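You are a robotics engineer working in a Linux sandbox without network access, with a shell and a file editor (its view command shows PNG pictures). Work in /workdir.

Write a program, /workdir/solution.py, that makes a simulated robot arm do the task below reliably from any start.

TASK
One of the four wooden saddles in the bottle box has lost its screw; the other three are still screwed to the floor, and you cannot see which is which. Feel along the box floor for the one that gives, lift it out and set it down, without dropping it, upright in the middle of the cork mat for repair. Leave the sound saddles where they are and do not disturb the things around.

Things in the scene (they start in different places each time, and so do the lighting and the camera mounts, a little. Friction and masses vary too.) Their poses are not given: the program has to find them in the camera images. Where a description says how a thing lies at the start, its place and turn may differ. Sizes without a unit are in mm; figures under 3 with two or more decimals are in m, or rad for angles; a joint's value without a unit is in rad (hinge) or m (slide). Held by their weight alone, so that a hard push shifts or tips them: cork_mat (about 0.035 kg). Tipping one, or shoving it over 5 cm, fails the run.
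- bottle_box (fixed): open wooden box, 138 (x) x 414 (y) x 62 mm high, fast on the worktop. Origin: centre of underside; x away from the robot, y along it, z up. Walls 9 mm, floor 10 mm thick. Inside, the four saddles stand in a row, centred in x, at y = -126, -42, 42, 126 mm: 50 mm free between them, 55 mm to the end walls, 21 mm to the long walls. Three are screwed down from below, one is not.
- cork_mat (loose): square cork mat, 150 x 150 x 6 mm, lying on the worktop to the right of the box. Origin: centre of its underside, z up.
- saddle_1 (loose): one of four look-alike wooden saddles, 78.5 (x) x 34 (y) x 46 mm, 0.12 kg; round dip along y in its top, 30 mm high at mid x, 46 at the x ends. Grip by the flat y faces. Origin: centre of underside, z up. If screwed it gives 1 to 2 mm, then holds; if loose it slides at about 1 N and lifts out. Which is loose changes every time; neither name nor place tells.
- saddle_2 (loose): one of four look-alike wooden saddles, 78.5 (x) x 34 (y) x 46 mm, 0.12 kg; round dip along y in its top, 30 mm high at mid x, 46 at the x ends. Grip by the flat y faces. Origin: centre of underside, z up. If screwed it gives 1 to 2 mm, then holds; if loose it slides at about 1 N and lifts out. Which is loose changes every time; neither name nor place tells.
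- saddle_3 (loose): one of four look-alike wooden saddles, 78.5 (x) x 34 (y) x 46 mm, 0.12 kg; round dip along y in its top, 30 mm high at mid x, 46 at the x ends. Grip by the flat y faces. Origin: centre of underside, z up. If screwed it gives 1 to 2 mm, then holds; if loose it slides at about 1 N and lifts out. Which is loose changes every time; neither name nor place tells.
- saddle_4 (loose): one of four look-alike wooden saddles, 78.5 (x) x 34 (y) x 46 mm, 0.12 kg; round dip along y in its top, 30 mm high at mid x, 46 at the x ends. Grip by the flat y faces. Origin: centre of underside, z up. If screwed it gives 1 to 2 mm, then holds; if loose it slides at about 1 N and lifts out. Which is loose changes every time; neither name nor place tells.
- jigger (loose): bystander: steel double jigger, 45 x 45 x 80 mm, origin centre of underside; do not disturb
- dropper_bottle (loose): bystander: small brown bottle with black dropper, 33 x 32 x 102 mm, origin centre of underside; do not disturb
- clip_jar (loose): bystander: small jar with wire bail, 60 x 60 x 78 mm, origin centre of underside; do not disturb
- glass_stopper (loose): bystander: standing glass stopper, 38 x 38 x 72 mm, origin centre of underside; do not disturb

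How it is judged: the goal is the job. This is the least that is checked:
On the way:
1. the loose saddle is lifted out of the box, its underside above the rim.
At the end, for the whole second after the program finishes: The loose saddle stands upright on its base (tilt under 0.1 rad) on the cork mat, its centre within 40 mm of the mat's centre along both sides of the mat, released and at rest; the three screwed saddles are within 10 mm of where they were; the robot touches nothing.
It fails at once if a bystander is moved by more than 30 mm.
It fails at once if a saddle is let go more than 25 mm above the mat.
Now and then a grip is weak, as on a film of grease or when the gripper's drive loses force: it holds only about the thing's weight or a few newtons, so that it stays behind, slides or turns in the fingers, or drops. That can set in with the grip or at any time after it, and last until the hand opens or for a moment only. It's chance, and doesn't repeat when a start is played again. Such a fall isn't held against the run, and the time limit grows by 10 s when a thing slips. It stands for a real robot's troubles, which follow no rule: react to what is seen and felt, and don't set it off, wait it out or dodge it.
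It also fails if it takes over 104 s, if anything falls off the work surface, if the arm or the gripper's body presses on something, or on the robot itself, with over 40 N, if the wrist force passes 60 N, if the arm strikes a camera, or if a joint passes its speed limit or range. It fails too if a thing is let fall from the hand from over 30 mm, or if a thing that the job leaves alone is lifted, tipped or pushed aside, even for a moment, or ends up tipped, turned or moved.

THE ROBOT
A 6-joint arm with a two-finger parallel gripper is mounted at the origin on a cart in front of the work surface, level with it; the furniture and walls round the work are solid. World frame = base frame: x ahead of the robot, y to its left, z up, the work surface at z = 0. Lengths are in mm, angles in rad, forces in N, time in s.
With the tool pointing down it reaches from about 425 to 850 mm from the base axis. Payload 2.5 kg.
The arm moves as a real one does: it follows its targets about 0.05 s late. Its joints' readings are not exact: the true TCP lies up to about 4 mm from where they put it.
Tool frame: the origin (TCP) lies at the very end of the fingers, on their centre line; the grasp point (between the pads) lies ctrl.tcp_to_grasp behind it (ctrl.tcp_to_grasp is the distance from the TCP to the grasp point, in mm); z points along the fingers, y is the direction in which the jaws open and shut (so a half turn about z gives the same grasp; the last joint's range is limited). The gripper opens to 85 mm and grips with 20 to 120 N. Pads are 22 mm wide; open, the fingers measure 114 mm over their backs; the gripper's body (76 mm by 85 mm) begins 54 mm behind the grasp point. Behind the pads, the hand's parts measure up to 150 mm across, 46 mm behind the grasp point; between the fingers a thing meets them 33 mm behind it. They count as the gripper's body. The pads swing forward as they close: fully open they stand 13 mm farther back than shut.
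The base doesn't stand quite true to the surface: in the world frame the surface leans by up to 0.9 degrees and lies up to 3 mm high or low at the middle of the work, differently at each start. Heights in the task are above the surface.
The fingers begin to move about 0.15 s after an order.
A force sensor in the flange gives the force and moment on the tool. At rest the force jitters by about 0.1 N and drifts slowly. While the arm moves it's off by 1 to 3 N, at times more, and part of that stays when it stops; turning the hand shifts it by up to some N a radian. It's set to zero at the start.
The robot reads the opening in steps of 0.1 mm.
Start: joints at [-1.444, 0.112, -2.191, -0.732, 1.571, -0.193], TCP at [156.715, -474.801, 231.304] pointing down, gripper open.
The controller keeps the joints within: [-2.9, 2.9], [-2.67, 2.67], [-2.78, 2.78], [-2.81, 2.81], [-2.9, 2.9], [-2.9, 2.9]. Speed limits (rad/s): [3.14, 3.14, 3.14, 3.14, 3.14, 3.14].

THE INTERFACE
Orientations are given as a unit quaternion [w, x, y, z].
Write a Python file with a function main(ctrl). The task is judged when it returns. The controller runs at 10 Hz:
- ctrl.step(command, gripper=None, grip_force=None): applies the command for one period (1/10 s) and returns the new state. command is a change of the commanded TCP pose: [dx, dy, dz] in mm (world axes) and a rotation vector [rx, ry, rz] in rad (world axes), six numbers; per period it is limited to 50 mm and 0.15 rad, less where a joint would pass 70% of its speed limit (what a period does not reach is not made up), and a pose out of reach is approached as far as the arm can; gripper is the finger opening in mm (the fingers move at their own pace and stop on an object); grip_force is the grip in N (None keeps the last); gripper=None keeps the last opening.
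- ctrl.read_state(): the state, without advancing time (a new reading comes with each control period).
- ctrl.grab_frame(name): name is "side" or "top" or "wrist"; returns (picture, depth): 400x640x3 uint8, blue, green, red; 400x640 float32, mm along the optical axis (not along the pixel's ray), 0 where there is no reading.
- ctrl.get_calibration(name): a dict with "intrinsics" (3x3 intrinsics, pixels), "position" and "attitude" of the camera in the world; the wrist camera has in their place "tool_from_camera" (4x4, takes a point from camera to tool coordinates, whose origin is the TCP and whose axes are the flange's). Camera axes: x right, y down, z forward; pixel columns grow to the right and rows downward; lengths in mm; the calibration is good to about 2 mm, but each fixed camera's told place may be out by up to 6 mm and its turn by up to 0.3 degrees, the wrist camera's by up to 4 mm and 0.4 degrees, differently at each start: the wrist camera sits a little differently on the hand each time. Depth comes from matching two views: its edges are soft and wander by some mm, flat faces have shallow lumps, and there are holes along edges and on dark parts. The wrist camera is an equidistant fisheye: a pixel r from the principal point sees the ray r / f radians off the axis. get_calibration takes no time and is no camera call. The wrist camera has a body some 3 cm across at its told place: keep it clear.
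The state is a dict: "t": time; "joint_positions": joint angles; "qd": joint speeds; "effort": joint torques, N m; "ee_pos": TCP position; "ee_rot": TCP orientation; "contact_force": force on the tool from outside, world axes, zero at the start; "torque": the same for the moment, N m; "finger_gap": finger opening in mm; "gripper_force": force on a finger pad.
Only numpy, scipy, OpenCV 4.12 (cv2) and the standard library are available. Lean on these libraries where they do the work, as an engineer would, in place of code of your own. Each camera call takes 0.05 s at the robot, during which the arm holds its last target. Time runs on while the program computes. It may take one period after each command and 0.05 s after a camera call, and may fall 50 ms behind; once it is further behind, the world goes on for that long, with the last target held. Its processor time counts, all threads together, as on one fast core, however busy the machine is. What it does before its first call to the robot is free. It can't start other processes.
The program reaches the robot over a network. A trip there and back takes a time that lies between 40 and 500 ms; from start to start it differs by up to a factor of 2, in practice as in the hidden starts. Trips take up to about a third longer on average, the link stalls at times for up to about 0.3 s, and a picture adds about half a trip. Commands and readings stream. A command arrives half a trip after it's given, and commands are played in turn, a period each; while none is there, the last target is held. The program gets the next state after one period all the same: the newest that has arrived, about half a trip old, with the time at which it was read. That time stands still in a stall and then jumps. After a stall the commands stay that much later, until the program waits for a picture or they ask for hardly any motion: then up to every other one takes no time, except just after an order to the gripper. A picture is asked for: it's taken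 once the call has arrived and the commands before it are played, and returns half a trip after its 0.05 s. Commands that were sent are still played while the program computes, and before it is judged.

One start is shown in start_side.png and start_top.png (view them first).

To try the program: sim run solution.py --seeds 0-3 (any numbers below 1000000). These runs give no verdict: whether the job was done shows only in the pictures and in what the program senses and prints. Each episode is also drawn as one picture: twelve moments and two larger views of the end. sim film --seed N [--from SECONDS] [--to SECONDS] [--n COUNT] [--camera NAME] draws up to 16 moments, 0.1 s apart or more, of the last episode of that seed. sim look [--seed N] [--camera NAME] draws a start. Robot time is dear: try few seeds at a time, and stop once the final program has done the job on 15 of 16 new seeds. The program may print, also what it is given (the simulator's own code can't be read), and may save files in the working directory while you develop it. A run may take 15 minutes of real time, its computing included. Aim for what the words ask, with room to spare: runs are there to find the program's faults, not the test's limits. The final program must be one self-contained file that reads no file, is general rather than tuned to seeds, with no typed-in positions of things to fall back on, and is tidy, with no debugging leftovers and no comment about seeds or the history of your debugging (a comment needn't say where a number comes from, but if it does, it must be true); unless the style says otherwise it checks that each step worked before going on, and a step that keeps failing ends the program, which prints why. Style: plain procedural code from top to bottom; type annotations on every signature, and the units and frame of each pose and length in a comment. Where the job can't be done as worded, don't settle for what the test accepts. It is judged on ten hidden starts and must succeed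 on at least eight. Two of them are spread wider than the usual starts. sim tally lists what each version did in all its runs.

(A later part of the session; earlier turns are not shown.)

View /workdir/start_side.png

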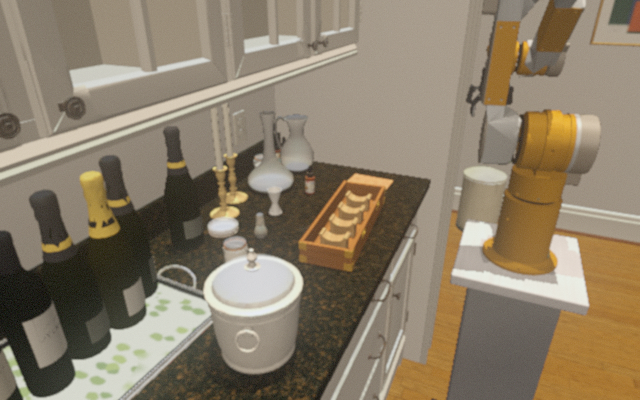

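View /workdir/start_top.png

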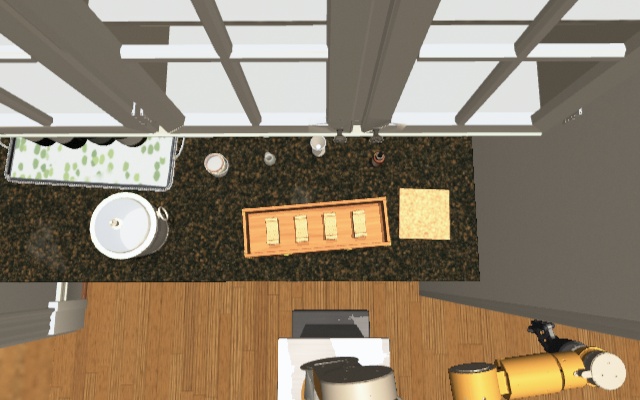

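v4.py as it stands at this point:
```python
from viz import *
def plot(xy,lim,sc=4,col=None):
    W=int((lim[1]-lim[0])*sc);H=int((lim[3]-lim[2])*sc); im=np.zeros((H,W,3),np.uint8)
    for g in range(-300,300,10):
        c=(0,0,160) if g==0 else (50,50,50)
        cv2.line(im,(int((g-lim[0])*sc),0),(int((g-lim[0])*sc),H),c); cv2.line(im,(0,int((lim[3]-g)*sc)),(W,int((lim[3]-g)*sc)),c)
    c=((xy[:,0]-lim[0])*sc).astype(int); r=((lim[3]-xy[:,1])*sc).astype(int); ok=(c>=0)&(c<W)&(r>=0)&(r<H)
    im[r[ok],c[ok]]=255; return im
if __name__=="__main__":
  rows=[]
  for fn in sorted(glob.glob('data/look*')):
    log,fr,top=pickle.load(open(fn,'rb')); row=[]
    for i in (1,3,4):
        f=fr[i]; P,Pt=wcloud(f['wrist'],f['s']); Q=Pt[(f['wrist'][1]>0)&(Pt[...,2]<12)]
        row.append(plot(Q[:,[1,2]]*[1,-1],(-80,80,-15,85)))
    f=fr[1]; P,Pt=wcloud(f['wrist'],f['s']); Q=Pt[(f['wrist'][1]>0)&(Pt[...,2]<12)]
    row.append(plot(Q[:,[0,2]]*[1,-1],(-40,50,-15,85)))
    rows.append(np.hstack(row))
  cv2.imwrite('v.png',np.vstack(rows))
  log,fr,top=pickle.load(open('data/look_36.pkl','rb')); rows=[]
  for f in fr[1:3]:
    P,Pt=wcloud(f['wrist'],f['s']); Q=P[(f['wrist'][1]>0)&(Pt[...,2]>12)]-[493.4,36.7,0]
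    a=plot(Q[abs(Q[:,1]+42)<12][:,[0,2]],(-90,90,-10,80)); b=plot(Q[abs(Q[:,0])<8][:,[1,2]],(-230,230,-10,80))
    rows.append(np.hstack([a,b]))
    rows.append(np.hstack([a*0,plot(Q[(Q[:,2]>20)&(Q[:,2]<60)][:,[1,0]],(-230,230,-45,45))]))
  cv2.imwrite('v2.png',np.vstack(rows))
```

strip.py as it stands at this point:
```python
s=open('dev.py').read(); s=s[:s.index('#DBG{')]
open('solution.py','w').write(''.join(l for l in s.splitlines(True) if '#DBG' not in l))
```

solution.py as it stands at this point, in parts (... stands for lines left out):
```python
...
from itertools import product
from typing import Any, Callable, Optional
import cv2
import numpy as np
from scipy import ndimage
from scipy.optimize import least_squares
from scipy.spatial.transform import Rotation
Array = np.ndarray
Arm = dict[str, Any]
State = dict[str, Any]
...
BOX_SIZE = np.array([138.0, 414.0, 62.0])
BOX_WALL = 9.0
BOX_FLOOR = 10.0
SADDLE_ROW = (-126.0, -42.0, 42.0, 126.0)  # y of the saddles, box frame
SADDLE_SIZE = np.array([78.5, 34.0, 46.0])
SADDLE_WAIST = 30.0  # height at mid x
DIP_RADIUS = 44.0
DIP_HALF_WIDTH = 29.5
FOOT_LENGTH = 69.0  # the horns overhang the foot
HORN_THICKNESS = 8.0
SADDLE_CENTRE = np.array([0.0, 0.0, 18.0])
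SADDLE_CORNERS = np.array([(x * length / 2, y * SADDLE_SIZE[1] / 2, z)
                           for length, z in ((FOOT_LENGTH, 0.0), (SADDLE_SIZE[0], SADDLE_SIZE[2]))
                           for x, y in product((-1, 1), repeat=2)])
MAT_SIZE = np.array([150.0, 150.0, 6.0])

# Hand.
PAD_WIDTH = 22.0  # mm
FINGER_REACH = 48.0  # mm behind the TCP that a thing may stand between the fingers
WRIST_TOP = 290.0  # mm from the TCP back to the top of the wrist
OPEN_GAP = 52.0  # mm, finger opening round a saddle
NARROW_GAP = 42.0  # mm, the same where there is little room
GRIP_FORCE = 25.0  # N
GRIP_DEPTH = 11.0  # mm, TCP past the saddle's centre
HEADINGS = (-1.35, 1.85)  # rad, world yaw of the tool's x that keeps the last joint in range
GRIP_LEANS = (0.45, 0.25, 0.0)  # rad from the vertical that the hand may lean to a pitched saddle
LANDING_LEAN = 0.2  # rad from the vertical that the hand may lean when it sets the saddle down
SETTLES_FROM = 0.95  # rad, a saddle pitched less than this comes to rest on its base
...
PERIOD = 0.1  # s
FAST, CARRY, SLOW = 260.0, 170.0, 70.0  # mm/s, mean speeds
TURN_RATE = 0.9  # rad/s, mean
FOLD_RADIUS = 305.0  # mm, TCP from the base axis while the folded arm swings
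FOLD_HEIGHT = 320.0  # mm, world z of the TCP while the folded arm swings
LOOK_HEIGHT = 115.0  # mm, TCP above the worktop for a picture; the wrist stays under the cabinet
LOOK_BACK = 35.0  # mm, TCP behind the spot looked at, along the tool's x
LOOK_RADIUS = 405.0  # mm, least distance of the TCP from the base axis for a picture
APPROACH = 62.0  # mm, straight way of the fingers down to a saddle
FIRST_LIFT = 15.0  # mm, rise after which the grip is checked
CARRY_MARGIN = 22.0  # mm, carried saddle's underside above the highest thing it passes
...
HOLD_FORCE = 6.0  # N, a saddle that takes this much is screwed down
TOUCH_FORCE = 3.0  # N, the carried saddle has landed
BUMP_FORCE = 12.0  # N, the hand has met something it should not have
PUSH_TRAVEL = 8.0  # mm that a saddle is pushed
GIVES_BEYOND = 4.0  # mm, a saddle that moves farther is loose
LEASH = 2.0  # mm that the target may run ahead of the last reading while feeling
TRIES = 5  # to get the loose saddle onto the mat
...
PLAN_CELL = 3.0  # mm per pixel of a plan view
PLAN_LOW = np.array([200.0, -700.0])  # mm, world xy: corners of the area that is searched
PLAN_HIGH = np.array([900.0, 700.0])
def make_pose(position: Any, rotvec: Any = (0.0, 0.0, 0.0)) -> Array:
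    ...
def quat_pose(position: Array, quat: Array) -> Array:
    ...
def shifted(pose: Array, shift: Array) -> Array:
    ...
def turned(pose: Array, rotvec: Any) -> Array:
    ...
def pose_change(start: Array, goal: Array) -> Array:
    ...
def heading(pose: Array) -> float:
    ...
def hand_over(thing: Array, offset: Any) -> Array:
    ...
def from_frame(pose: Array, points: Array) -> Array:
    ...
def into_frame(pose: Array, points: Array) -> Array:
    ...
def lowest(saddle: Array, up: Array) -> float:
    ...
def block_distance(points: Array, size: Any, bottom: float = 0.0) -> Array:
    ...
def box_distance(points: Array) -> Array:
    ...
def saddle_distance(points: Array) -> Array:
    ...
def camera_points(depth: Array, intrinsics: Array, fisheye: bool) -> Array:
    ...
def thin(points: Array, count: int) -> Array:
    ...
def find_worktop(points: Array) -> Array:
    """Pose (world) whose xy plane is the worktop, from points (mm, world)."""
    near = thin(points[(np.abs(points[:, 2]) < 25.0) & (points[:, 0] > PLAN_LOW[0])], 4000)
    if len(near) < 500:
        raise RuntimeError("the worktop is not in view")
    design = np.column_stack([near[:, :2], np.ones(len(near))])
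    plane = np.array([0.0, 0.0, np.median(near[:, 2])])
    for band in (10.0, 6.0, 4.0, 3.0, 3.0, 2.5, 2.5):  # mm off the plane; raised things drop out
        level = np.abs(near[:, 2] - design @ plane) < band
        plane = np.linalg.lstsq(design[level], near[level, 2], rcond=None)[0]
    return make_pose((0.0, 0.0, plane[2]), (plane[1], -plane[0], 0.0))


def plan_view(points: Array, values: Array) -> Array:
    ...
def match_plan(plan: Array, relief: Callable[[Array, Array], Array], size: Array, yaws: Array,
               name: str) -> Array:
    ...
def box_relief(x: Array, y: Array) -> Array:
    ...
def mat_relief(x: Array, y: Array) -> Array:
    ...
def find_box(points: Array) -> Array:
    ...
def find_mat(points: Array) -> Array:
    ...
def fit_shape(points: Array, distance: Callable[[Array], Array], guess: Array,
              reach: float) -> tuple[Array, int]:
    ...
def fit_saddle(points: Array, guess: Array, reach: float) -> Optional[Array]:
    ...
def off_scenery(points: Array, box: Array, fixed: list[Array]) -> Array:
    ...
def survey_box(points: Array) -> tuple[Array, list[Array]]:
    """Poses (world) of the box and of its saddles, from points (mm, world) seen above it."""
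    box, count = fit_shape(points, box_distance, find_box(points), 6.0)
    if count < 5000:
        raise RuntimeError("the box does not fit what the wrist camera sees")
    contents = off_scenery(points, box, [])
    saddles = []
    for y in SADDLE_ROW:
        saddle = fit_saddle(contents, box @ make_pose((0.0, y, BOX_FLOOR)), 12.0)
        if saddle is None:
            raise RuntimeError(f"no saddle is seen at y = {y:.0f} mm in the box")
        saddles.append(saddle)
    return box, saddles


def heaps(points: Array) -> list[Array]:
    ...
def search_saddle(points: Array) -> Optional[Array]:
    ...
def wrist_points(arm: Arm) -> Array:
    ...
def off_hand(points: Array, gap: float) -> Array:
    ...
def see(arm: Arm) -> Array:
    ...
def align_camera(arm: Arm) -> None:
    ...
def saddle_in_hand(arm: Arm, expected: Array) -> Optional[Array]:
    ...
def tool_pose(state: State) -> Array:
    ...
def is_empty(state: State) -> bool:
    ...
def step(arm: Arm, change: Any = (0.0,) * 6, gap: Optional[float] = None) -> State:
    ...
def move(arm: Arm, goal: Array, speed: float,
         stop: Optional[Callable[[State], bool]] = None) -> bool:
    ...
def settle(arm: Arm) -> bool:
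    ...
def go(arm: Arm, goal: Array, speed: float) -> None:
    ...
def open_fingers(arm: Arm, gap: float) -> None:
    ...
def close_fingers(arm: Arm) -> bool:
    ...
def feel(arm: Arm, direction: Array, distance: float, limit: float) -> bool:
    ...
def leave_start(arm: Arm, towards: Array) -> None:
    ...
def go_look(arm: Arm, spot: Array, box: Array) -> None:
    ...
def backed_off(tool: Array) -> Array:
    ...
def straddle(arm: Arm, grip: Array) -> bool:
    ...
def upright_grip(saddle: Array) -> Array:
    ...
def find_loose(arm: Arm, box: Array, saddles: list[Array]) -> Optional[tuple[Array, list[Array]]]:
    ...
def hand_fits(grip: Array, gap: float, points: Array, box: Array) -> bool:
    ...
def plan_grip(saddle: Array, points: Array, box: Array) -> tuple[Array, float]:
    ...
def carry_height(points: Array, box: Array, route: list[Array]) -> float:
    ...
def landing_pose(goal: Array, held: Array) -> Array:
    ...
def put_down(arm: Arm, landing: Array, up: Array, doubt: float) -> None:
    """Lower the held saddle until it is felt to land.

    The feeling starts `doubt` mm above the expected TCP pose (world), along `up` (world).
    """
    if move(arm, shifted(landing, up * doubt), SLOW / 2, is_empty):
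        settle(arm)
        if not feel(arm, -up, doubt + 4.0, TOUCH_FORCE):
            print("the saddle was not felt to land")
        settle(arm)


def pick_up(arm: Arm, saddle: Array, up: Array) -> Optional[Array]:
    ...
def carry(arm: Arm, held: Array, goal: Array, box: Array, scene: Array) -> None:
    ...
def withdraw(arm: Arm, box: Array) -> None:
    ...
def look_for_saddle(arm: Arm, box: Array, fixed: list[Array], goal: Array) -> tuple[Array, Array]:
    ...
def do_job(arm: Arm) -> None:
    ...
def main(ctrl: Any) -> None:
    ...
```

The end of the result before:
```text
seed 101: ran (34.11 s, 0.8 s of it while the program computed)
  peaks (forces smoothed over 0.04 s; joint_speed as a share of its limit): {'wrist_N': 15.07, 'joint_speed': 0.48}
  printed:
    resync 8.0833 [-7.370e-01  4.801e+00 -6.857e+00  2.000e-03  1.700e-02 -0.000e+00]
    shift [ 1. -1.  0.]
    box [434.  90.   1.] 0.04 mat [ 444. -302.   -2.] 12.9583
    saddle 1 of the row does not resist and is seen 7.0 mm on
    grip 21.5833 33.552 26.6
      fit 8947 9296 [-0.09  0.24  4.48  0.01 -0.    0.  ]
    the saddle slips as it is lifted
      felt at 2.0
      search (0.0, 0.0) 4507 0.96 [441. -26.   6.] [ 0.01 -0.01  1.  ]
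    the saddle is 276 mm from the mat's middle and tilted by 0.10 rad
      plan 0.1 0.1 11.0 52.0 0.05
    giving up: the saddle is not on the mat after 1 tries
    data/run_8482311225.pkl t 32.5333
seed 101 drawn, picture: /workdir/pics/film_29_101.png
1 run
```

```bash
cd /workdir; cat > t4.py <<'E'
import pickle,glob,numpy as np,sys
from dev import *
from v4 import plot
np.set_printoptions(precision=3,suppress=True,linewidth=160)
def sh(T): return np.r_[T[:3,3].round(1),Rotation.from_matrix(T[:3,:3]).as_rotvec()]
def pts(p):
    im,d,c,s,k=p
    return from_frame(tool_pose(s),off_hand(from_frame(c['tool_from_camera'],camera_points(d,c['intrinsics'],True))+k,s['finger_gap']))
if __name__=="__main__":
  for fn in sorted(glob.glob('data/run*')):
    L,P=pickle.load(open(fn,'rb')); X=pts(P[2]); b0=find_box(X); b,n=fit_shape(X,box_distance,b0,6); print(fn,sh(b0),sh(b),n)
  Q=into_frame(b0,X); Q=Q[abs(Q[:,1])<150]
  cv2.imwrite('v.png',np.vstack([np.hstack([P[2][0],P[1][0]]),plot(Q[:,[0,2]],(-120,200,-30,90))]))
E
python3 t4.py
```

View /workdir/v.png

```text
data/run_7611080395.pkl [459.5   183.5     3.6     0.013   0.003   0.1  ] [460.7   184.      3.7     0.013   0.002   0.104] 58596
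data/run_7611223991.pkl [492.4    27.5     0.5     0.      0.016   0.01 ] [492.1    28.5     0.4     0.      0.017   0.01 ] 61182
data/run_7707032237.pkl [425.2   201.5     6.8    -0.001   0.078   0.01 ] [428.1   201.      9.2    -0.003   0.011   0.004] 51868
data/run_7709178276.pkl [456.5   180.5    -2.6     0.011   0.002   0.16 ] [456.9   179.7    -2.7     0.011   0.001   0.148] 59348
data/run_7715687899.pkl [486.5    93.5     1.3     0.01   -0.001   0.04 ] [487.2    94.4     1.3     0.01   -0.001   0.046] 59176
data/run_7720728526.pkl [495.5   192.5     5.      0.003   0.015  -0.08 ] [494.7   193.7     5.      0.003   0.015  -0.083] 59894
data/run_7736191894.pkl [492.5    87.5    -0.     -0.006   0.008  -0.11 ] [492.3    86.9    -0.1    -0.006   0.008  -0.106] 58969
data/run_7739986020.pkl [486.5    90.5    -0.6    -0.006   0.008   0.16 ] [488.1    89.7    -0.6    -0.006   0.008   0.144] 59308
data/run_7987960887.pkl [528.5   183.5     1.7    -0.005  -0.008  -0.05 ] [530.2   185.3     1.7    -0.005  -0.008  -0.045] 60520
data/run_7990709215.pkl [441.5    51.5    -6.4    -0.011  -0.002  -0.02 ] [442.7    52.2    -6.4    -0.012  -0.003  -0.01 ] 60890
data/run_7995607778.pkl [468.5   138.5    -0.2     0.009   0.012   0.1  ] [470.2   138.2    -0.2     0.008   0.012   0.084] 59456
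data/run_8048844248.pkl [528.5   186.5     1.7    -0.005  -0.008  -0.05 ] [530.1   185.3     1.7    -0.005  -0.008  -0.045] 60474
data/run_8088672690.pkl [468.5   138.5    -0.2     0.009   0.012   0.1  ] [470.1   138.3    -0.3     0.008   0.012   0.085] 59476
data/run_8234813532.pkl [468.5   138.5    -0.2     0.009   0.012   0.1  ] [470.1   138.3    -0.3     0.008   0.012   0.085] 59476
data/run_8287728691.pkl [528.5   183.5     1.7    -0.005  -0.008  -0.05 ] [530.2   185.2     1.6    -0.005  -0.009  -0.045] 60517
data/run_8325379779.pkl [528.5   186.5     1.7    -0.005  -0.008  -0.05 ] [530.1   185.3     1.7    -0.005  -0.008  -0.045] 60474
data/run_8482311225.pkl [435.1    90.4     1.3    -0.009   0.04    0.04 ] [433.6    90.2     0.7    -0.01    0.089   0.041] 36545
```

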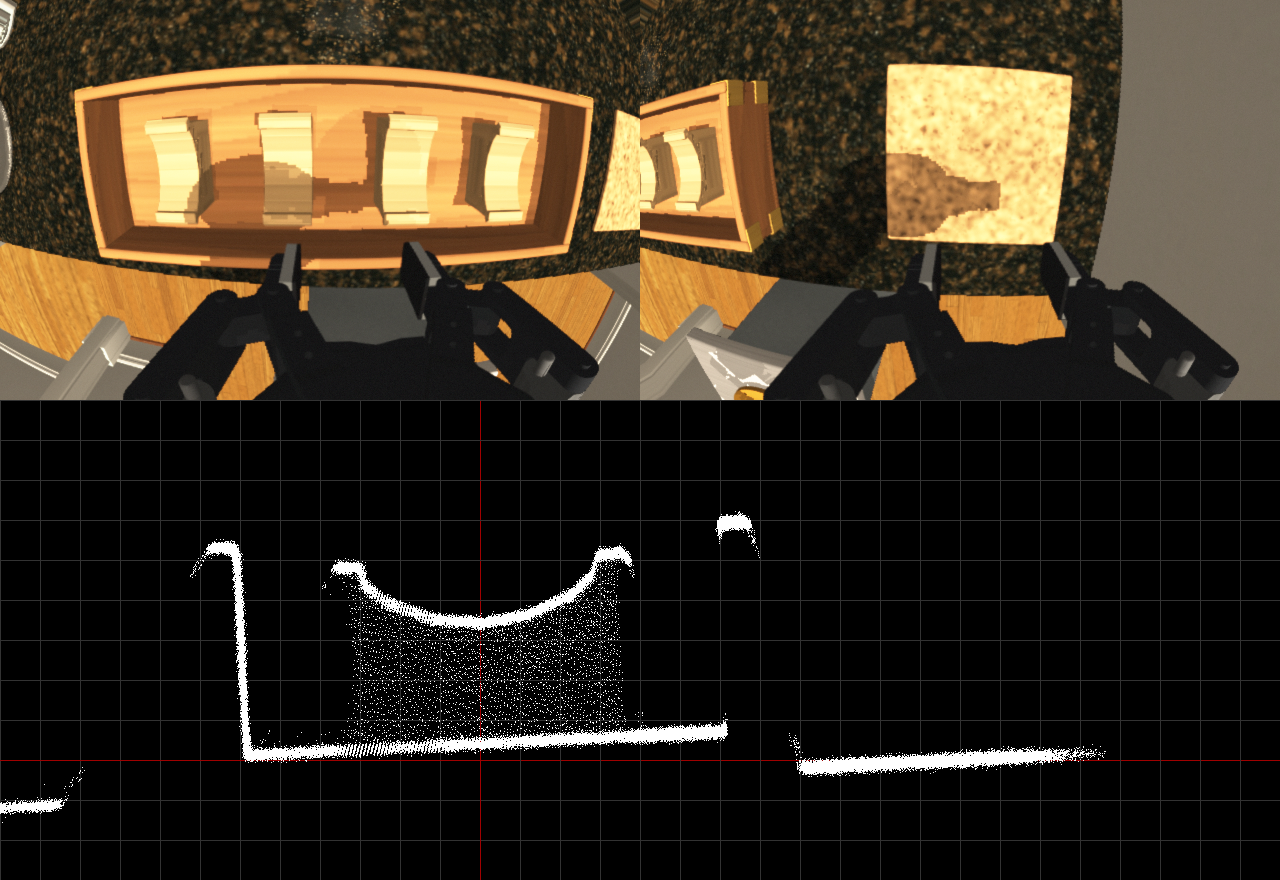

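```bash
cd /workdir; python3 - <<'E'
s=open('dev.py').read()
def rep(a,b):
    global s
    assert s.count(a)==1,a
    s=s.replace(a,b)
a=s.index("    plane = np.array([0.0, 0.0, np.median"); b=s.index("    return make_pose((0.0, 0.0, plane[2])")
s=s[:a]+'''    # Of near-level planes through three points, take the one with most points on it and few
    # under it: the mat and the box floor are level too, but the worktop lies below them.
    triples = np.random.default_rng(0).integers(len(near), size=(500, 3))
    planes = np.einsum("nij,nj->ni", np.linalg.pinv(design[triples]), near[triples, 2])
    heights = near[:, 2] - planes @ design.T  # mm above each plane
    scores = np.sum(np.abs(heights) < 2.0, axis=1) - 3 * np.sum(heights < -4.0, axis=1)
    scores[np.hypot(planes[:, 0], planes[:, 1]) > MAX_SLOPE] = -3 * len(near)
    plane = planes[np.argmax(scores)]
    for _ in range(4):
        level = np.abs(near[:, 2] - design @ plane) < 2.5
        plane = np.linalg.lstsq(design[level], near[level, 2], rcond=None)[0]
'''+s[b:]
rep("MAT_SIZE = np.array([150.0, 150.0, 6.0])\n","MAT_SIZE = np.array([150.0, 150.0, 6.0])\nMAX_SLOPE = 0.04  # rad, the most that the worktop can seem to lean in the world frame\n")
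rep('''    box, count = fit_shape(points, box_distance, find_box(points), 6.0)
    if count < 5000:
''','''    box, _ = fit_shape(points, box_distance, find_box(points), 6.0)
    box, count = fit_shape(points, box_distance, box, 3.0)
    if count < 20000 or np.hypot(box[0, 2], box[1, 2]) > MAX_SLOPE:
''')
rep('''        if not feel(arm, -up''','''        if not feel(arm, -up''')
open('dev.py','w').write(s)
E
cat > t5.py <<'E'
from t4 import *
import time
for fn in sorted(glob.glob('data/run*')):
    L,P=pickle.load(open(fn,'rb')); X=pts(P[2]); t=time.process_time(); w=find_worktop(X); t=time.process_time()-t
    b,sd=survey_box(X); M=pts(P[1]); m=find_mat(M)
    print(sh(w)[3:5],sh(b),sh(m),'%.2f'%t, max(abs(pose_change(b@make_pose((0,y,10)),q)[:3]).max() for y,q in zip(SADDLE_ROW,sd)).round(1))
for fn in sorted(glob.glob('data/cap*')):
    im,d,c=pickle.load(open(fn,'rb'))['top']
    X=from_frame(quat_pose(c['position'],c['attitude']),camera_points(d,c['intrinsics'],False)); print(sh(find_box(X)),sh(find_mat(X)))
E
python3 t5.py; python3 strip.py; awk 'length>100{print FILENAME": "FNR": "$0}' solution.py; sed -n '262,$p' solution.py
```

```text
[0.012 0.004] [460.8   184.      3.7     0.013   0.003   0.104] [ 429.5   -269.5     -0.1      0.015    0.005    0.05 ] 0.11 1.0
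[0.    0.016] [492.1    28.6     0.4     0.      0.017   0.009] [ 435.4   -302.5      1.4      0.001    0.017   -0.15 ] 0.08 1.6
[-0.002  0.012] [427.9   200.9    -0.8    -0.003   0.011   0.004] [ 420.5   -257.5      0.4     -0.001    0.013   -0.2  ] 0.05 1.1
[0.011 0.002] [456.8   179.6    -2.7     0.011   0.001   0.148] [ 468.5   -197.5     -7.7      0.013    0.004   -0.15 ] 0.08 1.3
[ 0.01  -0.001] [487.2    94.3     1.4     0.01   -0.002   0.046] [ 417.5   -311.5     -4.1      0.012   -0.001    0.   ] 0.05 1.3
[0.004 0.015] [494.6   193.7     5.1     0.003   0.015  -0.083] [ 453.4   -194.5      4.7      0.007    0.014    0.2  ] 0.05 1.3
[-0.006  0.009] [492.3    86.8    -0.     -0.006   0.008  -0.106] [ 495.5   -239.5      0.4     -0.005    0.009   -0.1  ] 0.06 1.0
[-0.007  0.008] [488.1    89.6    -0.6    -0.006   0.007   0.144] [ 465.5   -239.5      1.4     -0.005    0.009    0.15 ] 0.05 0.8
[-0.005 -0.008] [530.2   185.1     1.6    -0.005  -0.008  -0.046] [ 459.5   -260.5      4.2     -0.002   -0.007   -0.2  ] 0.06 1.1
[-0.011 -0.002] [442.7    52.2    -6.4    -0.011  -0.002  -0.011] [ 450.5   -290.5     -4.7     -0.01    -0.003   -0.1  ] 0.05 1.0
[0.008 0.013] [470.2   138.2    -0.2     0.009   0.012   0.084] [ 468.4   -284.5     -2.6      0.009    0.014   -0.2  ] 0.05 1.1
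[-0.005 -0.008] [530.1   185.3     1.7    -0.005  -0.008  -0.045] [ 459.5   -260.5      4.2     -0.002   -0.007   -0.2  ] 0.05 0.6
[0.008 0.013] [470.1   138.3    -0.2     0.009   0.012   0.085] [ 468.4   -287.5     -2.6      0.009    0.014   -0.2  ] 0.05 1.2
[0.008 0.013] [470.1   138.3    -0.2     0.009   0.012   0.085] [ 468.4   -287.5     -2.6      0.009    0.014   -0.2  ] 0.03 1.2
[-0.005 -0.008] [530.1   185.2     1.7    -0.005  -0.008  -0.045] [ 459.5   -260.5      4.3     -0.003   -0.007   -0.2  ] 0.05 0.9
[-0.005 -0.008] [530.1   185.3     1.7    -0.005  -0.008  -0.045] [ 459.5   -260.5      4.2     -0.002   -0.007   -0.2  ] 0.05 0.6
[-0.007 -0.01 ] [437.     90.3    -4.6    -0.008  -0.009   0.041] [ 444.5   -302.5     -2.3     -0.005   -0.01     0.   ] 0.05 1.4
[471.5   189.5     4.6     0.009  -0.001   0.1  ] [ 438.5   -272.5      0.3      0.009   -0.001    0.1  ]
[534.5    99.5     3.7     0.011  -0.004   0.01 ] [ 516.5   -293.5     -0.8      0.011   -0.004   -0.05 ]
[492.4    39.5    -2.9     0.003   0.017   0.01 ] [ 435.4   -296.5     -2.9      0.001    0.017   -0.15 ]
solution.py: 579:     """Whether the hand, open by `gap` mm, gets down to a TCP pose past points (mm); all in world."""
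def find_mat(points: Array) -> Array:
    """Pose (world) of the mat, from points (mm, world)."""
    worktop = find_worktop(points)
    local = into_frame(worktop, points)
    local = local[(local[:, 2] > -10.0) & (local[:, 2] < 100.0)]
    height = plan_view(local, local[:, 2])
    plan = ((height > MAT_SIZE[2] / 2) & (height < 2 * MAT_SIZE[2])).astype(np.float32)
    return worktop @ match_plan(plan, mat_relief, MAT_SIZE, np.arange(-0.8, 0.8, 0.05), "mat")


def fit_shape(points: Array, distance: Callable[[Array], Array], guess: Array,
              reach: float) -> tuple[Array, int]:
    """Refine a pose on the points (mm, its parent frame) within `reach` mm of the guessed shape.

    Returns the pose and the number of points that lie on the shape.
    """
    local = into_frame(guess, points)
    local = local[np.abs(distance(local)) < reach]
    if len(local) < 50:
        return guess, 0
    sample = thin(local, 1500)
    fit = least_squares(lambda p: distance(into_frame(make_pose(p[:3], p[3:]), sample)),
                        np.zeros(6), loss="cauchy", x_scale=[1, 1, 1, 0.02, 0.02, 0.02],
                        max_nfev=25, xtol=1e-3, ftol=1e-3)
    shift = make_pose(fit.x[:3], fit.x[3:])
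    return guess @ shift, int(np.sum(np.abs(distance(into_frame(shift, local))) < 1.5))


def fit_saddle(points: Array, guess: Array, reach: float) -> Optional[Array]:
    """Pose of the saddle within `reach` mm of the guess, or None; all in the points' frame (mm)."""
    pose, _ = fit_shape(points, saddle_distance, guess, reach)
    pose, count = fit_shape(points, saddle_distance, pose, 3.0)
    near = np.sum(saddle_distance(into_frame(pose, points)) < 4.0)
    return pose if count > max(800, 0.75 * near) else None


def off_scenery(points: Array, box: Array, fixed: list[Array]) -> Array:
    """The points (mm, world) that are not worktop, mat, box or a `fixed` saddle (poses, world)."""
    local = into_frame(box, points)
    raised = (local[:, 2] > MAT_SIZE[2] + 6.0) & (local[:, 2] < 160.0)
    points = points[raised][box_distance(local[raised]) > 4.0]
    for saddle in fixed:
        points = points[saddle_distance(into_frame(saddle, points)) > 4.0]
    return points


def survey_box(points: Array) -> tuple[Array, list[Array]]:
    """Poses (world) of the box and of its saddles, from points (mm, world) seen above it."""
    box, _ = fit_shape(points, box_distance, find_box(points), 6.0)
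    box, count = fit_shape(points, box_distance, box, 3.0)
    if count < 20000 or np.hypot(box[0, 2], box[1, 2]) > MAX_SLOPE:
        raise RuntimeError("the box does not fit what the wrist camera sees")
    contents = off_scenery(points, box, [])
    saddles = []
    for y in SADDLE_ROW:
        saddle = fit_saddle(contents, box @ make_pose((0.0, y, BOX_FLOOR)), 12.0)
        if saddle is None:
            raise RuntimeError(f"no saddle is seen at y = {y:.0f} mm in the box")
        saddles.append(saddle)
    return box, saddles


def heaps(points: Array) -> list[Array]:
    """Split points (mm, world) into groups that hang together seen from above, largest first."""
    if len(points) == 0:
        return []
    cells = tuple(((points[:, :2] - points[:, :2].min(axis=0)) / PLAN_CELL).astype(int).T)
    density = np.zeros(np.max(cells, axis=1) + 1)
    np.add.at(density, cells, 1)
    labels, count = ndimage.label(density >= 3, np.ones((3, 3)))
    groups = [points[labels[cells] == label] for label in range(1, count + 1)]
    return sorted((group for group in groups if len(group) > 1500), key=len, reverse=True)


def search_saddle(points: Array) -> Optional[Array]:
    """Pose (world) of a saddle that lies any way up among points (mm, world), or None."""
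    turns = [(0.0, 0.0), (0.0, 0.7), (0.0, -0.7), (1.57, 0.0), (-1.57, 0.0), (0.8, 0.0),
             (-0.8, 0.0), (0.0, 1.57), (0.0, -1.57), (3.14, 0.0)]  # rad about its x and y
    best_share, best_pose = 0.8, None
    for turn, heap in product(turns, heaps(points)):
        centre, sides, degrees = cv2.minAreaRect(heap[:, :2].astype(np.float32))
        if not SADDLE_SIZE[1] < max(sides) < 1.5 * SADDLE_SIZE[0]:
            continue
        yaw = np.radians(degrees) + (np.pi / 2 if sides[0] < sides[1] else 0.0)
        middle = make_pose((*centre, np.median(heap[:, 2]) - 14.0), (0.0, 0.0, yaw))
        guess = turned(middle, (*turn, 0.0)) @ make_pose(-SADDLE_CENTRE)
        sample = thin(heap, 600)
        pose, inliers = fit_shape(sample, saddle_distance, guess, 40.0)
        if inliers / len(sample) > best_share:
            best_share, best_pose = inliers / len(sample), pose
        if best_share > 0.93:
            break
    return None if best_pose is None else fit_saddle(points, best_pose, 5.0)


def wrist_points(arm: Arm) -> Array:
    """Take a wrist picture and return its points (mm, tool frame)."""
    _, depth = arm["ctrl"].grab_frame("wrist")
    calibration = arm["ctrl"].get_calibration("wrist")
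    points = camera_points(depth, calibration["intrinsics"], fisheye=True)
    return from_frame(calibration["tool_from_camera"], points) + arm["camera_shift"]


def off_hand(points: Array, gap: float) -> Array:
    """The points (mm, tool frame) that are not on the hand, which is open by `gap` mm."""
    x, y, z = np.abs(points[:, 0]), np.abs(points[:, 1]), points[:, 2]
    fingers = (x < 17.0) & (y > gap / 2 - 3.0) & (y < gap / 2 + 18.0) & (z < 6.0)
    linkage = (x < 26.0) & (y < 80.0) & (z < -38.0)
    body = (np.hypot(x, y) < 80.0) & (z < -60.0)
    return points[~(fingers | linkage | body)]


def see(arm: Arm) -> Array:
    """Points (mm, world) that the resting wrist camera sees, apart from the hand itself."""
    points = wrist_points(arm)
    state = arm["ctrl"].read_state()
    return from_frame(tool_pose(state), off_hand(points, state["finger_gap"]))


def align_camera(arm: Arm) -> None:
    """Correct the wrist camera's place by the face and the front edge of the pad that it sees."""
    points = wrist_points(arm)
    face = arm["ctrl"].read_state()["finger_gap"] / 2  # mm, tool y of that pad's face
    pad = points[(np.abs(points - [0.0, face, -24.0]) < [18.0, 8.0, 10.0]).all(axis=1)]
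    if len(pad) < 100:
        raise RuntimeError("the wrist camera does not see the finger pad")
    arm["camera_shift"][:2] += (PAD_WIDTH / 2 - np.percentile(pad[:, 0], 75),
                                face - np.percentile(pad[:, 1], 25))


def saddle_in_hand(arm: Arm, expected: Array) -> Optional[Array]:
    """Pose (tool frame) of the saddle between the fingers, near an expected one, or None."""
    points = off_hand(wrist_points(arm), SADDLE_SIZE[1])
    if is_empty(arm["ctrl"].read_state()):
        return None
    between = np.abs(points - [0.0, 0.0, -15.0]) < [55.0, SADDLE_SIZE[1] / 2 + 4.0, 35.0]
    return fit_saddle(points[between.all(axis=1)], expected, 20.0)


# ---------------------------------------------------------------- motion

def tool_pose(state: State) -> Array:
    """TCP pose (world) of a reading."""
    return quat_pose(state["ee_pos"], state["ee_rot"])


def is_empty(state: State) -> bool:
    """Whether the closing fingers have gone past the width of a saddle."""
    return state["finger_gap"] < SADDLE_SIZE[1] - 5.0


def step(arm: Arm, change: Any = (0.0,) * 6, gap: Optional[float] = None) -> State:
    """One period: change the target (mm and rad, world axes) and, if given, the opening (mm)."""
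    change = np.asarray(change, float)
    arm["target"][:3, :3] = Rotation.from_rotvec(change[3:]).as_matrix() @ arm["target"][:3, :3]
    arm["target"][:3, 3] += change[:3]
    return arm["ctrl"].step(change.tolist(), gap, GRIP_FORCE)


def move(arm: Arm, goal: Array, speed: float,
         stop: Optional[Callable[[State], bool]] = None) -> bool:
    """Send a smooth straight move to a TCP pose (world); False if `stop` cut it short."""
    change = pose_change(arm["target"], goal)
    duration = max(np.linalg.norm(change[:3]) / speed, np.linalg.norm(change[3:]) / TURN_RATE)
    count = int(np.ceil(duration / PERIOD)) + 3
    for share in np.diff((1 - np.cos(np.linspace(0.0, np.pi, count + 1))) / 2):
        state = step(arm, share * change)
        if stop is not None and stop(state):
            return False
    return True


def settle(arm: Arm) -> bool:
    """Wait until the arm rests on its target; if it rests elsewhere, that becomes the target."""
    for waited in range(40):
        state = step(arm)
        error = pose_change(tool_pose(state), arm["target"])
        if np.abs(state["qd"]).max() < 0.015:
            if np.linalg.norm(error[:3]) < 1.5 and np.linalg.norm(error[3:]) < 0.008:
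                return True
            if waited >= 14:
                break
    arm["target"] = tool_pose(state)
    return False


def go(arm: Arm, goal: Array, speed: float) -> None:
    """Move through free space to a TCP pose (world) and come to rest there."""
    for _ in range(3):
        move(arm, goal, speed)
        if settle(arm):
            return
    raise RuntimeError(f"the arm does not reach {goal[:3, 3].round()} mm")


def open_fingers(arm: Arm, gap: float) -> None:
    """Order an opening (mm) and wait until the fingers are there."""
    for waited in range(30):
        if abs(step(arm, gap=None if waited else gap)["finger_gap"] - gap) < 1.5:
            return
    raise RuntimeError(f"the fingers do not go to {gap:.0f} mm")


def close_fingers(arm: Arm) -> bool:
    """Close the open fingers; True if they come to hold a saddle's width firmly."""
    state = step(arm, gap=0.0)
    gaps = [state["finger_gap"]]  # mm
    for _ in range(25):
        read_at, state = state["t"], step(arm)
        if state["t"] > read_at:  # a stalled link repeats its last reading
            gaps.append(state["finger_gap"])
        if len(gaps) > 3 and np.ptp(gaps[-3:]) < 0.25 and gaps[0] - gaps[-1] > 1.0:
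            break
    return abs(gaps[-1] - SADDLE_SIZE[1]) < 4.0 and state["gripper_force"] > GRIP_FORCE / 2


def feel(arm: Arm, direction: Array, distance: float, limit: float) -> bool:
    """Creep up to `distance` mm along a unit direction (world); True if `limit` N resist.

    The target stays within LEASH of the last reading, which bounds the force however late the
    readings come.
    """
    rest = np.mean([step(arm)["contact_force"] for _ in range(2)], axis=0)  # N, world axes
    state = arm["ctrl"].read_state()
    start, sent = state["ee_pos"].copy(), 0.0  # mm, world; mm along the direction
    for _ in range(int(8 * distance) + 20):
        gone = (state["ee_pos"] - start) @ direction
        if (rest - state["contact_force"]) @ direction > limit:
            step(arm, (*(direction * min(gone - sent, 0.0)), 0.0, 0.0, 0.0))
            return True
        if gone > distance - 0.7:
            break
        advance = np.clip(min(gone + LEASH, distance) - sent, 0.0, LEASH / 3)
        sent += advance
        state = step(arm, (*(direction * advance), 0.0, 0.0, 0.0))
    return False


def leave_start(arm: Arm, towards: Array) -> None:
    """Fold the arm in and swing it past the end of the side wall to face a point (mm, world)."""
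    start = arm["target"].copy()
    first = np.arctan2(start[1, 3], start[0, 3]) - 0.1  # rad, world; backs away from the wall
    last = np.arctan2(towards[1], towards[0]) + 0.15  # rad, world
    for share in np.linspace(0.0, 1.0, 4):
        bearing = first + share * (last - first)
        place = (FOLD_RADIUS * np.cos(bearing), FOLD_RADIUS * np.sin(bearing), FOLD_HEIGHT)
        yaw = heading(start) * max(0.0, 1.0 - 1.5 * share)
        move(arm, hand_over(make_pose(place, (0.0, 0.0, yaw)), (0.0, 0.0, 0.0)), FAST)


def go_look(arm: Arm, spot: Array, box: Array) -> None:
    """Bring the wrist camera over a spot (mm, world), the hand square to the box (pose, world)."""
    x, y, _ = into_frame(box, spot)
    view = hand_over(box, (x - LOOK_BACK, y, LOOK_HEIGHT))  # TCP pose, world
    view[:2, 3] *= max(1.0, LOOK_RADIUS / np.linalg.norm(view[:2, 3]))
    go(arm, view, FAST)


def backed_off(tool: Array) -> Array:
    """The TCP pose (world) from which the fingers go straight down to the given one."""
    return shifted(tool, -APPROACH * tool[:3, 2])


def straddle(arm: Arm, grip: Array) -> bool:
    """Bring the open fingers down to a TCP pose (world); if stopped, back up and return False."""
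    go(arm, backed_off(grip), FAST)
    rest = arm["ctrl"].read_state()["contact_force"]  # N, world axes
    if move(arm, grip, SLOW, lambda s: np.linalg.norm(s["contact_force"] - rest) > BUMP_FORCE):
        settle(arm)
        state = arm["ctrl"].read_state()
        if (np.linalg.norm(state["contact_force"] - rest) < BUMP_FORCE
                and np.linalg.norm(state["ee_pos"] - grip[:3, 3]) < 3.0):
            return True
    print("the fingers met something on their way down")
    move(arm, backed_off(grip), SLOW)
    return False


# ---------------------------------------------------------------- the job

def upright_grip(saddle: Array) -> Array:
    """TCP pose (world) for gripping a standing saddle (pose, world) by its flat faces."""
    return hand_over(saddle, SADDLE_CENTRE - [0.0, 0.0, GRIP_DEPTH])


def find_loose(arm: Arm, box: Array, saddles: list[Array]) -> Optional[tuple[Array, list[Array]]]:
    """Push the saddles in turn along the box floor; all poses are in the world frame.

    Returns the new pose of the one that gave, which the fingers then straddle, and the poses of
    the others; None if none gave.
    """
    lead = 3.0  # mm between pad and saddle when the feeling starts
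    for index, saddle in enumerate(saddles):
        others = saddles[:index] + saddles[index + 1:]
        inward = -np.sign(SADDLE_ROW[index]) * box[:3, 1]
        grip = upright_grip(saddle)
        if not straddle(arm, grip):
            continue
        move(arm, shifted(grip, inward * ((OPEN_GAP - SADDLE_SIZE[1]) / 2 - lead)), SLOW)
        settle(arm)
        if feel(arm, inward, lead + PUSH_TRAVEL, HOLD_FORCE):
            print(f"saddle {index + 1} of the row holds")
        else:
            expected = shifted(saddle, inward * PUSH_TRAVEL)
            grip = upright_grip(expected)
            go(arm, grip, SLOW)
            now = fit_saddle(off_scenery(see(arm), box, others), expected, 12.0)
            moved = 0.0 if now is None else (now[:3, 3] - saddle[:3, 3]) @ inward  # mm
            print(f"saddle {index + 1} of the row does not resist and is seen {moved:.1f} mm on")
            if moved > GIVES_BEYOND:
                return now, others
        move(arm, grip, SLOW)
        move(arm, backed_off(grip), FAST / 2)
    return None


def hand_fits(grip: Array, gap: float, points: Array, box: Array) -> bool:
    """Whether the hand, open by `gap` mm, gets down to a TCP pose past points (mm); all in world."""
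    x, y, z = into_frame(grip, points).T
    y = np.abs(y)
    fingers = (np.abs(x) < 13.0) & (y > gap / 2 - 2.0) & (y < gap / 2 + 16.0) & (z < 2.0)
    linkage = (np.abs(x) < 22.0) & (y < gap / 2 + 40.0) & (z < -39.0)
    body = (np.abs(x) < 45.0) & (y < 78.0) & (z < -62.0)
    camera = (x > 0.0) & (x < 105.0) & (y < 45.0) & (z < -115.0)
    # The camera sees only the foot of a wall, so the wrist keeps clear of anything tall below it.
    wrist = from_frame(grip, np.array([0.0, 0.0, -WRIST_TOP - APPROACH]))  # mm, world
    tall = into_frame(box, points)[:, 2] > LOOK_HEIGHT
    wall = tall & (np.linalg.norm(points[:, :2] - wrist[:2], axis=1) < 50.0)
    return np.sum(fingers | linkage | body | camera | wall) < 15


def plan_grip(saddle: Array, points: Array, box: Array) -> tuple[Array, float]:
    """TCP pose and opening (mm) for gripping a saddle by its flat faces, clear of points (mm).

    Poses and points are in the world frame.
    """
    up = box[:3, 2]
    pitch = np.arctan2(saddle[:3, 0] @ up, saddle[:3, 2] @ up)  # rad about the saddle's y
    leans = [np.clip(pitch, -most, most) for most in GRIP_LEANS
             if abs(pitch) - most - LANDING_LEAN < SETTLES_FROM]
    if abs(saddle[:3, 1] @ up) > 0.5 or not leans:
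        raise RuntimeError("the saddle lies on its side or its back, and the hand cannot right it")
    points = points[saddle_distance(into_frame(saddle, points)) > 5.0]
    corners = from_frame(saddle, SADDLE_CORNERS)  # mm, world
    depths = (GRIP_DEPTH, 5.0, -1.0, -7.0)  # mm, TCP past the saddle's centre
    for lean, depth, gap, yaw in product(leans, depths, (OPEN_GAP, NARROW_GAP), (0.0, np.pi)):
        centre = turned(saddle @ make_pose(SADDLE_CENTRE), (0.0, pitch - lean, 0.0))
        grip = hand_over(turned(centre, (0.0, 0.0, yaw)), (0.0, 0.0, -depth))
        if (HEADINGS[0] < heading(grip) < HEADINGS[1]
                and into_frame(grip, corners)[:, 2].min() > -FINGER_REACH
                and hand_fits(grip, gap, points, box)):
            return grip, gap
    raise RuntimeError("there is no room for the fingers beside the saddle")


def carry_height(points: Array, box: Array, route: list[Array]) -> float:
    """Height (mm, box frame) at which a carried saddle clears the points (mm, world) on its way.

    `box` is a pose (world); `route` lists the corners of the way (xy in mm, box frame).
    """
    local = into_frame(box, points)
    near = np.zeros(len(local), bool)
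    for a, b in zip(route, route[1:]):
        along = np.clip((local[:, :2] - a) @ (b - a) / max((b - a) @ (b - a), 1.0), 0.0, 1.0)
        beside = np.linalg.norm(local[:, :2] - a - along[:, None] * (b - a), axis=1)
        near |= beside < SADDLE_SIZE[0] / 2 + 10.0
    highest = np.sort(local[near, 2])[-30:]  # the very highest may be stray readings
    return float(max([BOX_SIZE[2], *highest[:1]])) + CARRY_MARGIN


def landing_pose(goal: Array, held: Array) -> Array:
    """TCP pose (world) at which the held saddle (pose, tool frame) lands on a goal (pose, world).

    The hand leans to level the saddle, but by no more than LANDING_LEAN.
    """
    up = goal[:3, 2]
    tool = goal @ np.linalg.inv(held)
    lean = np.arctan2(tool[:3, 0] @ up, -tool[:3, 2] @ up)  # rad about the tool's y
    tool = turned(tool, (0.0, np.clip(lean, -LANDING_LEAN, LANDING_LEAN) - lean, 0.0))
    tool = shifted(tool, goal[:3, 3] - (tool @ held)[:3, 3])
    return shifted(tool, up * (goal[:3, 3] @ up - lowest(tool @ held, up)))


def put_down(arm: Arm, landing: Array, up: Array, doubt: float) -> None:
    """Lower the held saddle until it is felt to land.

    The feeling starts `doubt` mm above the expected TCP pose (world), along `up` (world).
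    """
    if move(arm, shifted(landing, up * doubt), SLOW / 2, is_empty):
        settle(arm)
        if not feel(arm, -up, doubt + 4.0, TOUCH_FORCE):
            print("the saddle was not felt to land")
        settle(arm)


def pick_up(arm: Arm, saddle: Array, up: Array) -> Optional[Array]:
    """Grip the straddled saddle (pose, world) and raise it a little.

    Returns its pose (tool frame) if it came along; if not, it is left where it was.
    """
    grip = arm["target"].copy()
    expected = np.linalg.inv(grip) @ saddle  # tool frame
    if not close_fingers(arm):
        print("the fingers have no firm hold of the saddle")
        return None
    rest = arm["ctrl"].read_state()["contact_force"]  # N, world axes
    free = move(arm, shifted(grip, up * FIRST_LIFT), SLOW / 2,
                lambda s: (rest - s["contact_force"]) @ up > BUMP_FORCE)
    if not free:
        print("the saddle is caught on something")
        move(arm, grip, SLOW)
        settle(arm)
        return None
    settle(arm)
    held = saddle_in_hand(arm, expected)
    state = arm["ctrl"].read_state()
    sunk = 0.0 if held is None else lowest(saddle, up) - lowest(grip @ held, up)  # mm
    if held is not None and sunk < 4.0 and state["gripper_force"] > GRIP_FORCE / 2:
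        return held
    print("the saddle slips as it is lifted")
    if not is_empty(state):
        put_down(arm, shifted(grip, up * sunk), up, FIRST_LIFT if held is None else 2.0)
    return None


def carry(arm: Arm, held: Array, goal: Array, box: Array, scene: Array) -> None:
    """Take the held saddle (pose, tool frame) to its goal and stand it there, unless it falls.

    `goal` and `box` are poses (world); `scene` are points (mm, world) of what has to be cleared.
    """
    up = box[:3, 2]
    if held[1, 1] > 0:
        held = turned(held, (0.0, 0.0, np.pi))  # the saddle is the same after a half turn
    saddle = arm["target"] @ held
    start, end = (into_frame(box, pose[:3, 3])[:2] for pose in (saddle, goal))  # mm, box frame
    route = [start, end]
    if np.all(np.abs(start) < BOX_SIZE[:2] / 2):
        route.insert(1, np.array([0.0, np.sign(end[1]) * (BOX_SIZE[1] + SADDLE_SIZE[0]) / 2]))
    height = carry_height(scene, box, route)
    rise = max(box[:3, 3] @ up + height - lowest(saddle, up), 0.0)  # mm
    legs = [(shifted(arm["target"], up * rise), SLOW)]
    for x, y in route:
        above = shifted(goal, from_frame(box, np.array([x, y, height])) - goal[:3, 3])
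        legs.append((landing_pose(above, held), CARRY))
    legs.append((shifted(landing_pose(goal, held), up * 24.0), SLOW))
    seen = None
    if all(move(arm, pose, speed, is_empty) for pose, speed in legs):
        settle(arm)
        seen = saddle_in_hand(arm, held)
    if is_empty(arm["ctrl"].read_state()):
        print("the saddle has slipped out of the fingers")
    elif seen is None:
        put_down(arm, landing_pose(goal, held), up, 24.0)
    else:
        put_down(arm, landing_pose(goal, seen), up, 4.0)


def withdraw(arm: Arm, box: Array) -> None:
    """Let go of the saddle if it is held, and rise clear of the box (pose, world)."""
    state = arm["ctrl"].read_state()
    if not is_empty(state):
        open_fingers(arm, max(NARROW_GAP, state["finger_gap"] + 6.0))
    rise = LOOK_HEIGHT - into_frame(box, arm["target"][:3, 3])[2]  # mm
    move(arm, shifted(arm["target"], box[:3, 2] * max(rise, 0.0)), FAST / 2)
    open_fingers(arm, OPEN_GAP)


def look_for_saddle(arm: Arm, box: Array, fixed: list[Array], goal: Array) -> tuple[Array, Array]:
    """Pose of the loose saddle and the points (mm) seen around it; all in the world frame."""
    spots = [arm["target"][:3, 3].copy(), box[:3, 3], goal[:3, 3]]  # mm, world
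    for _ in range(4):
        spot = spots.pop(0)
        go_look(arm, spot, box)
        points = see(arm)
        near = np.linalg.norm(points[:, :2] - spot[:2], axis=1) < 240.0
        saddle = search_saddle(off_scenery(points[near], box, fixed))
        if saddle is not None:
            if np.linalg.norm(saddle[:2, 3] - spot[:2]) < 60.0:
                return saddle, points
            spots.insert(0, saddle[:3, 3])  # seen from aside: look again from straight above
        if not spots:
            break
    raise RuntimeError("the loose saddle is not to be seen")


def do_job(arm: Arm) -> None:
    """Survey the scene, find the loose saddle and move it until it stands in the mat's middle."""
    ctrl = arm["ctrl"]
    open_fingers(arm, OPEN_GAP)
    _, depth = ctrl.grab_frame("top")
    calibration = ctrl.get_calibration("top")
    overview = from_frame(quat_pose(calibration["position"], calibration["attitude"]),
                          camera_points(depth, calibration["intrinsics"], fisheye=False))
    box, mat = find_box(overview), find_mat(overview)  # poses, world

    leave_start(arm, mat[:3, 3])
    go_look(arm, mat[:3, 3], box)
    align_camera(arm)
    mat_view = see(arm)  # mm, world
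    mat = find_mat(mat_view)

    for _ in range(2):
        go_look(arm, box[:3, 3], box)
        box_view = see(arm)  # mm, world
        box, saddles = survey_box(box_view)
        found = find_loose(arm, box, saddles)
        if found is not None:
            break
    else:
        raise RuntimeError("none of the saddles gives")
    saddle, fixed = found  # poses, world

    up = box[:3, 2]
    scene = np.vstack([mat_view, box_view])  # mm, world
    goal = turned(box, (0.0, 0.0, np.pi / 2))  # pose (world) that the saddle is to end in
    goal[:3, 3] = from_frame(mat, np.array([0.0, 0.0, MAT_SIZE[2]]))
    straddling = True
    for _ in range(TRIES):
        held = pick_up(arm, saddle, up) if straddling else None
        if held is not None:
            carry(arm, held, goal, box, scene)
        withdraw(arm, box)
        saddle, points = look_for_saddle(arm, box, fixed, goal)
        miss = np.linalg.inv(goal) @ saddle  # saddle pose, goal frame
        off, tilt = np.hypot(*miss[:2, 3]), np.arccos(min(miss[2, 2], 1.0))  # mm, rad
        print(f"the saddle is {off:.0f} mm from the mat's middle and tilted by {tilt:.2f} rad")
        if off < 15.0 and abs(miss[2, 3]) < 5.0 and tilt < 0.06:
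            return
        grip, gap = plan_grip(saddle, points, box)
        open_fingers(arm, gap)
        move(arm, shifted(grip, up * (LOOK_HEIGHT - into_frame(box, grip[:3, 3])[2])), FAST)
        straddling = straddle(arm, grip)
    raise RuntimeError(f"the saddle is not on the mat after {TRIES} tries")


def main(ctrl: Any) -> None:
    """Do the job, or print why it had to be given up."""
    cv2.setNumThreads(1)
    arm = {"ctrl": ctrl, "target": tool_pose(ctrl.read_state()), "camera_shift": np.zeros(3)}
    try:
        do_job(arm)
        print("done: the loose saddle stands in the middle of the mat")
    except RuntimeError as reason:
        print(f"giving up: {reason}")
```

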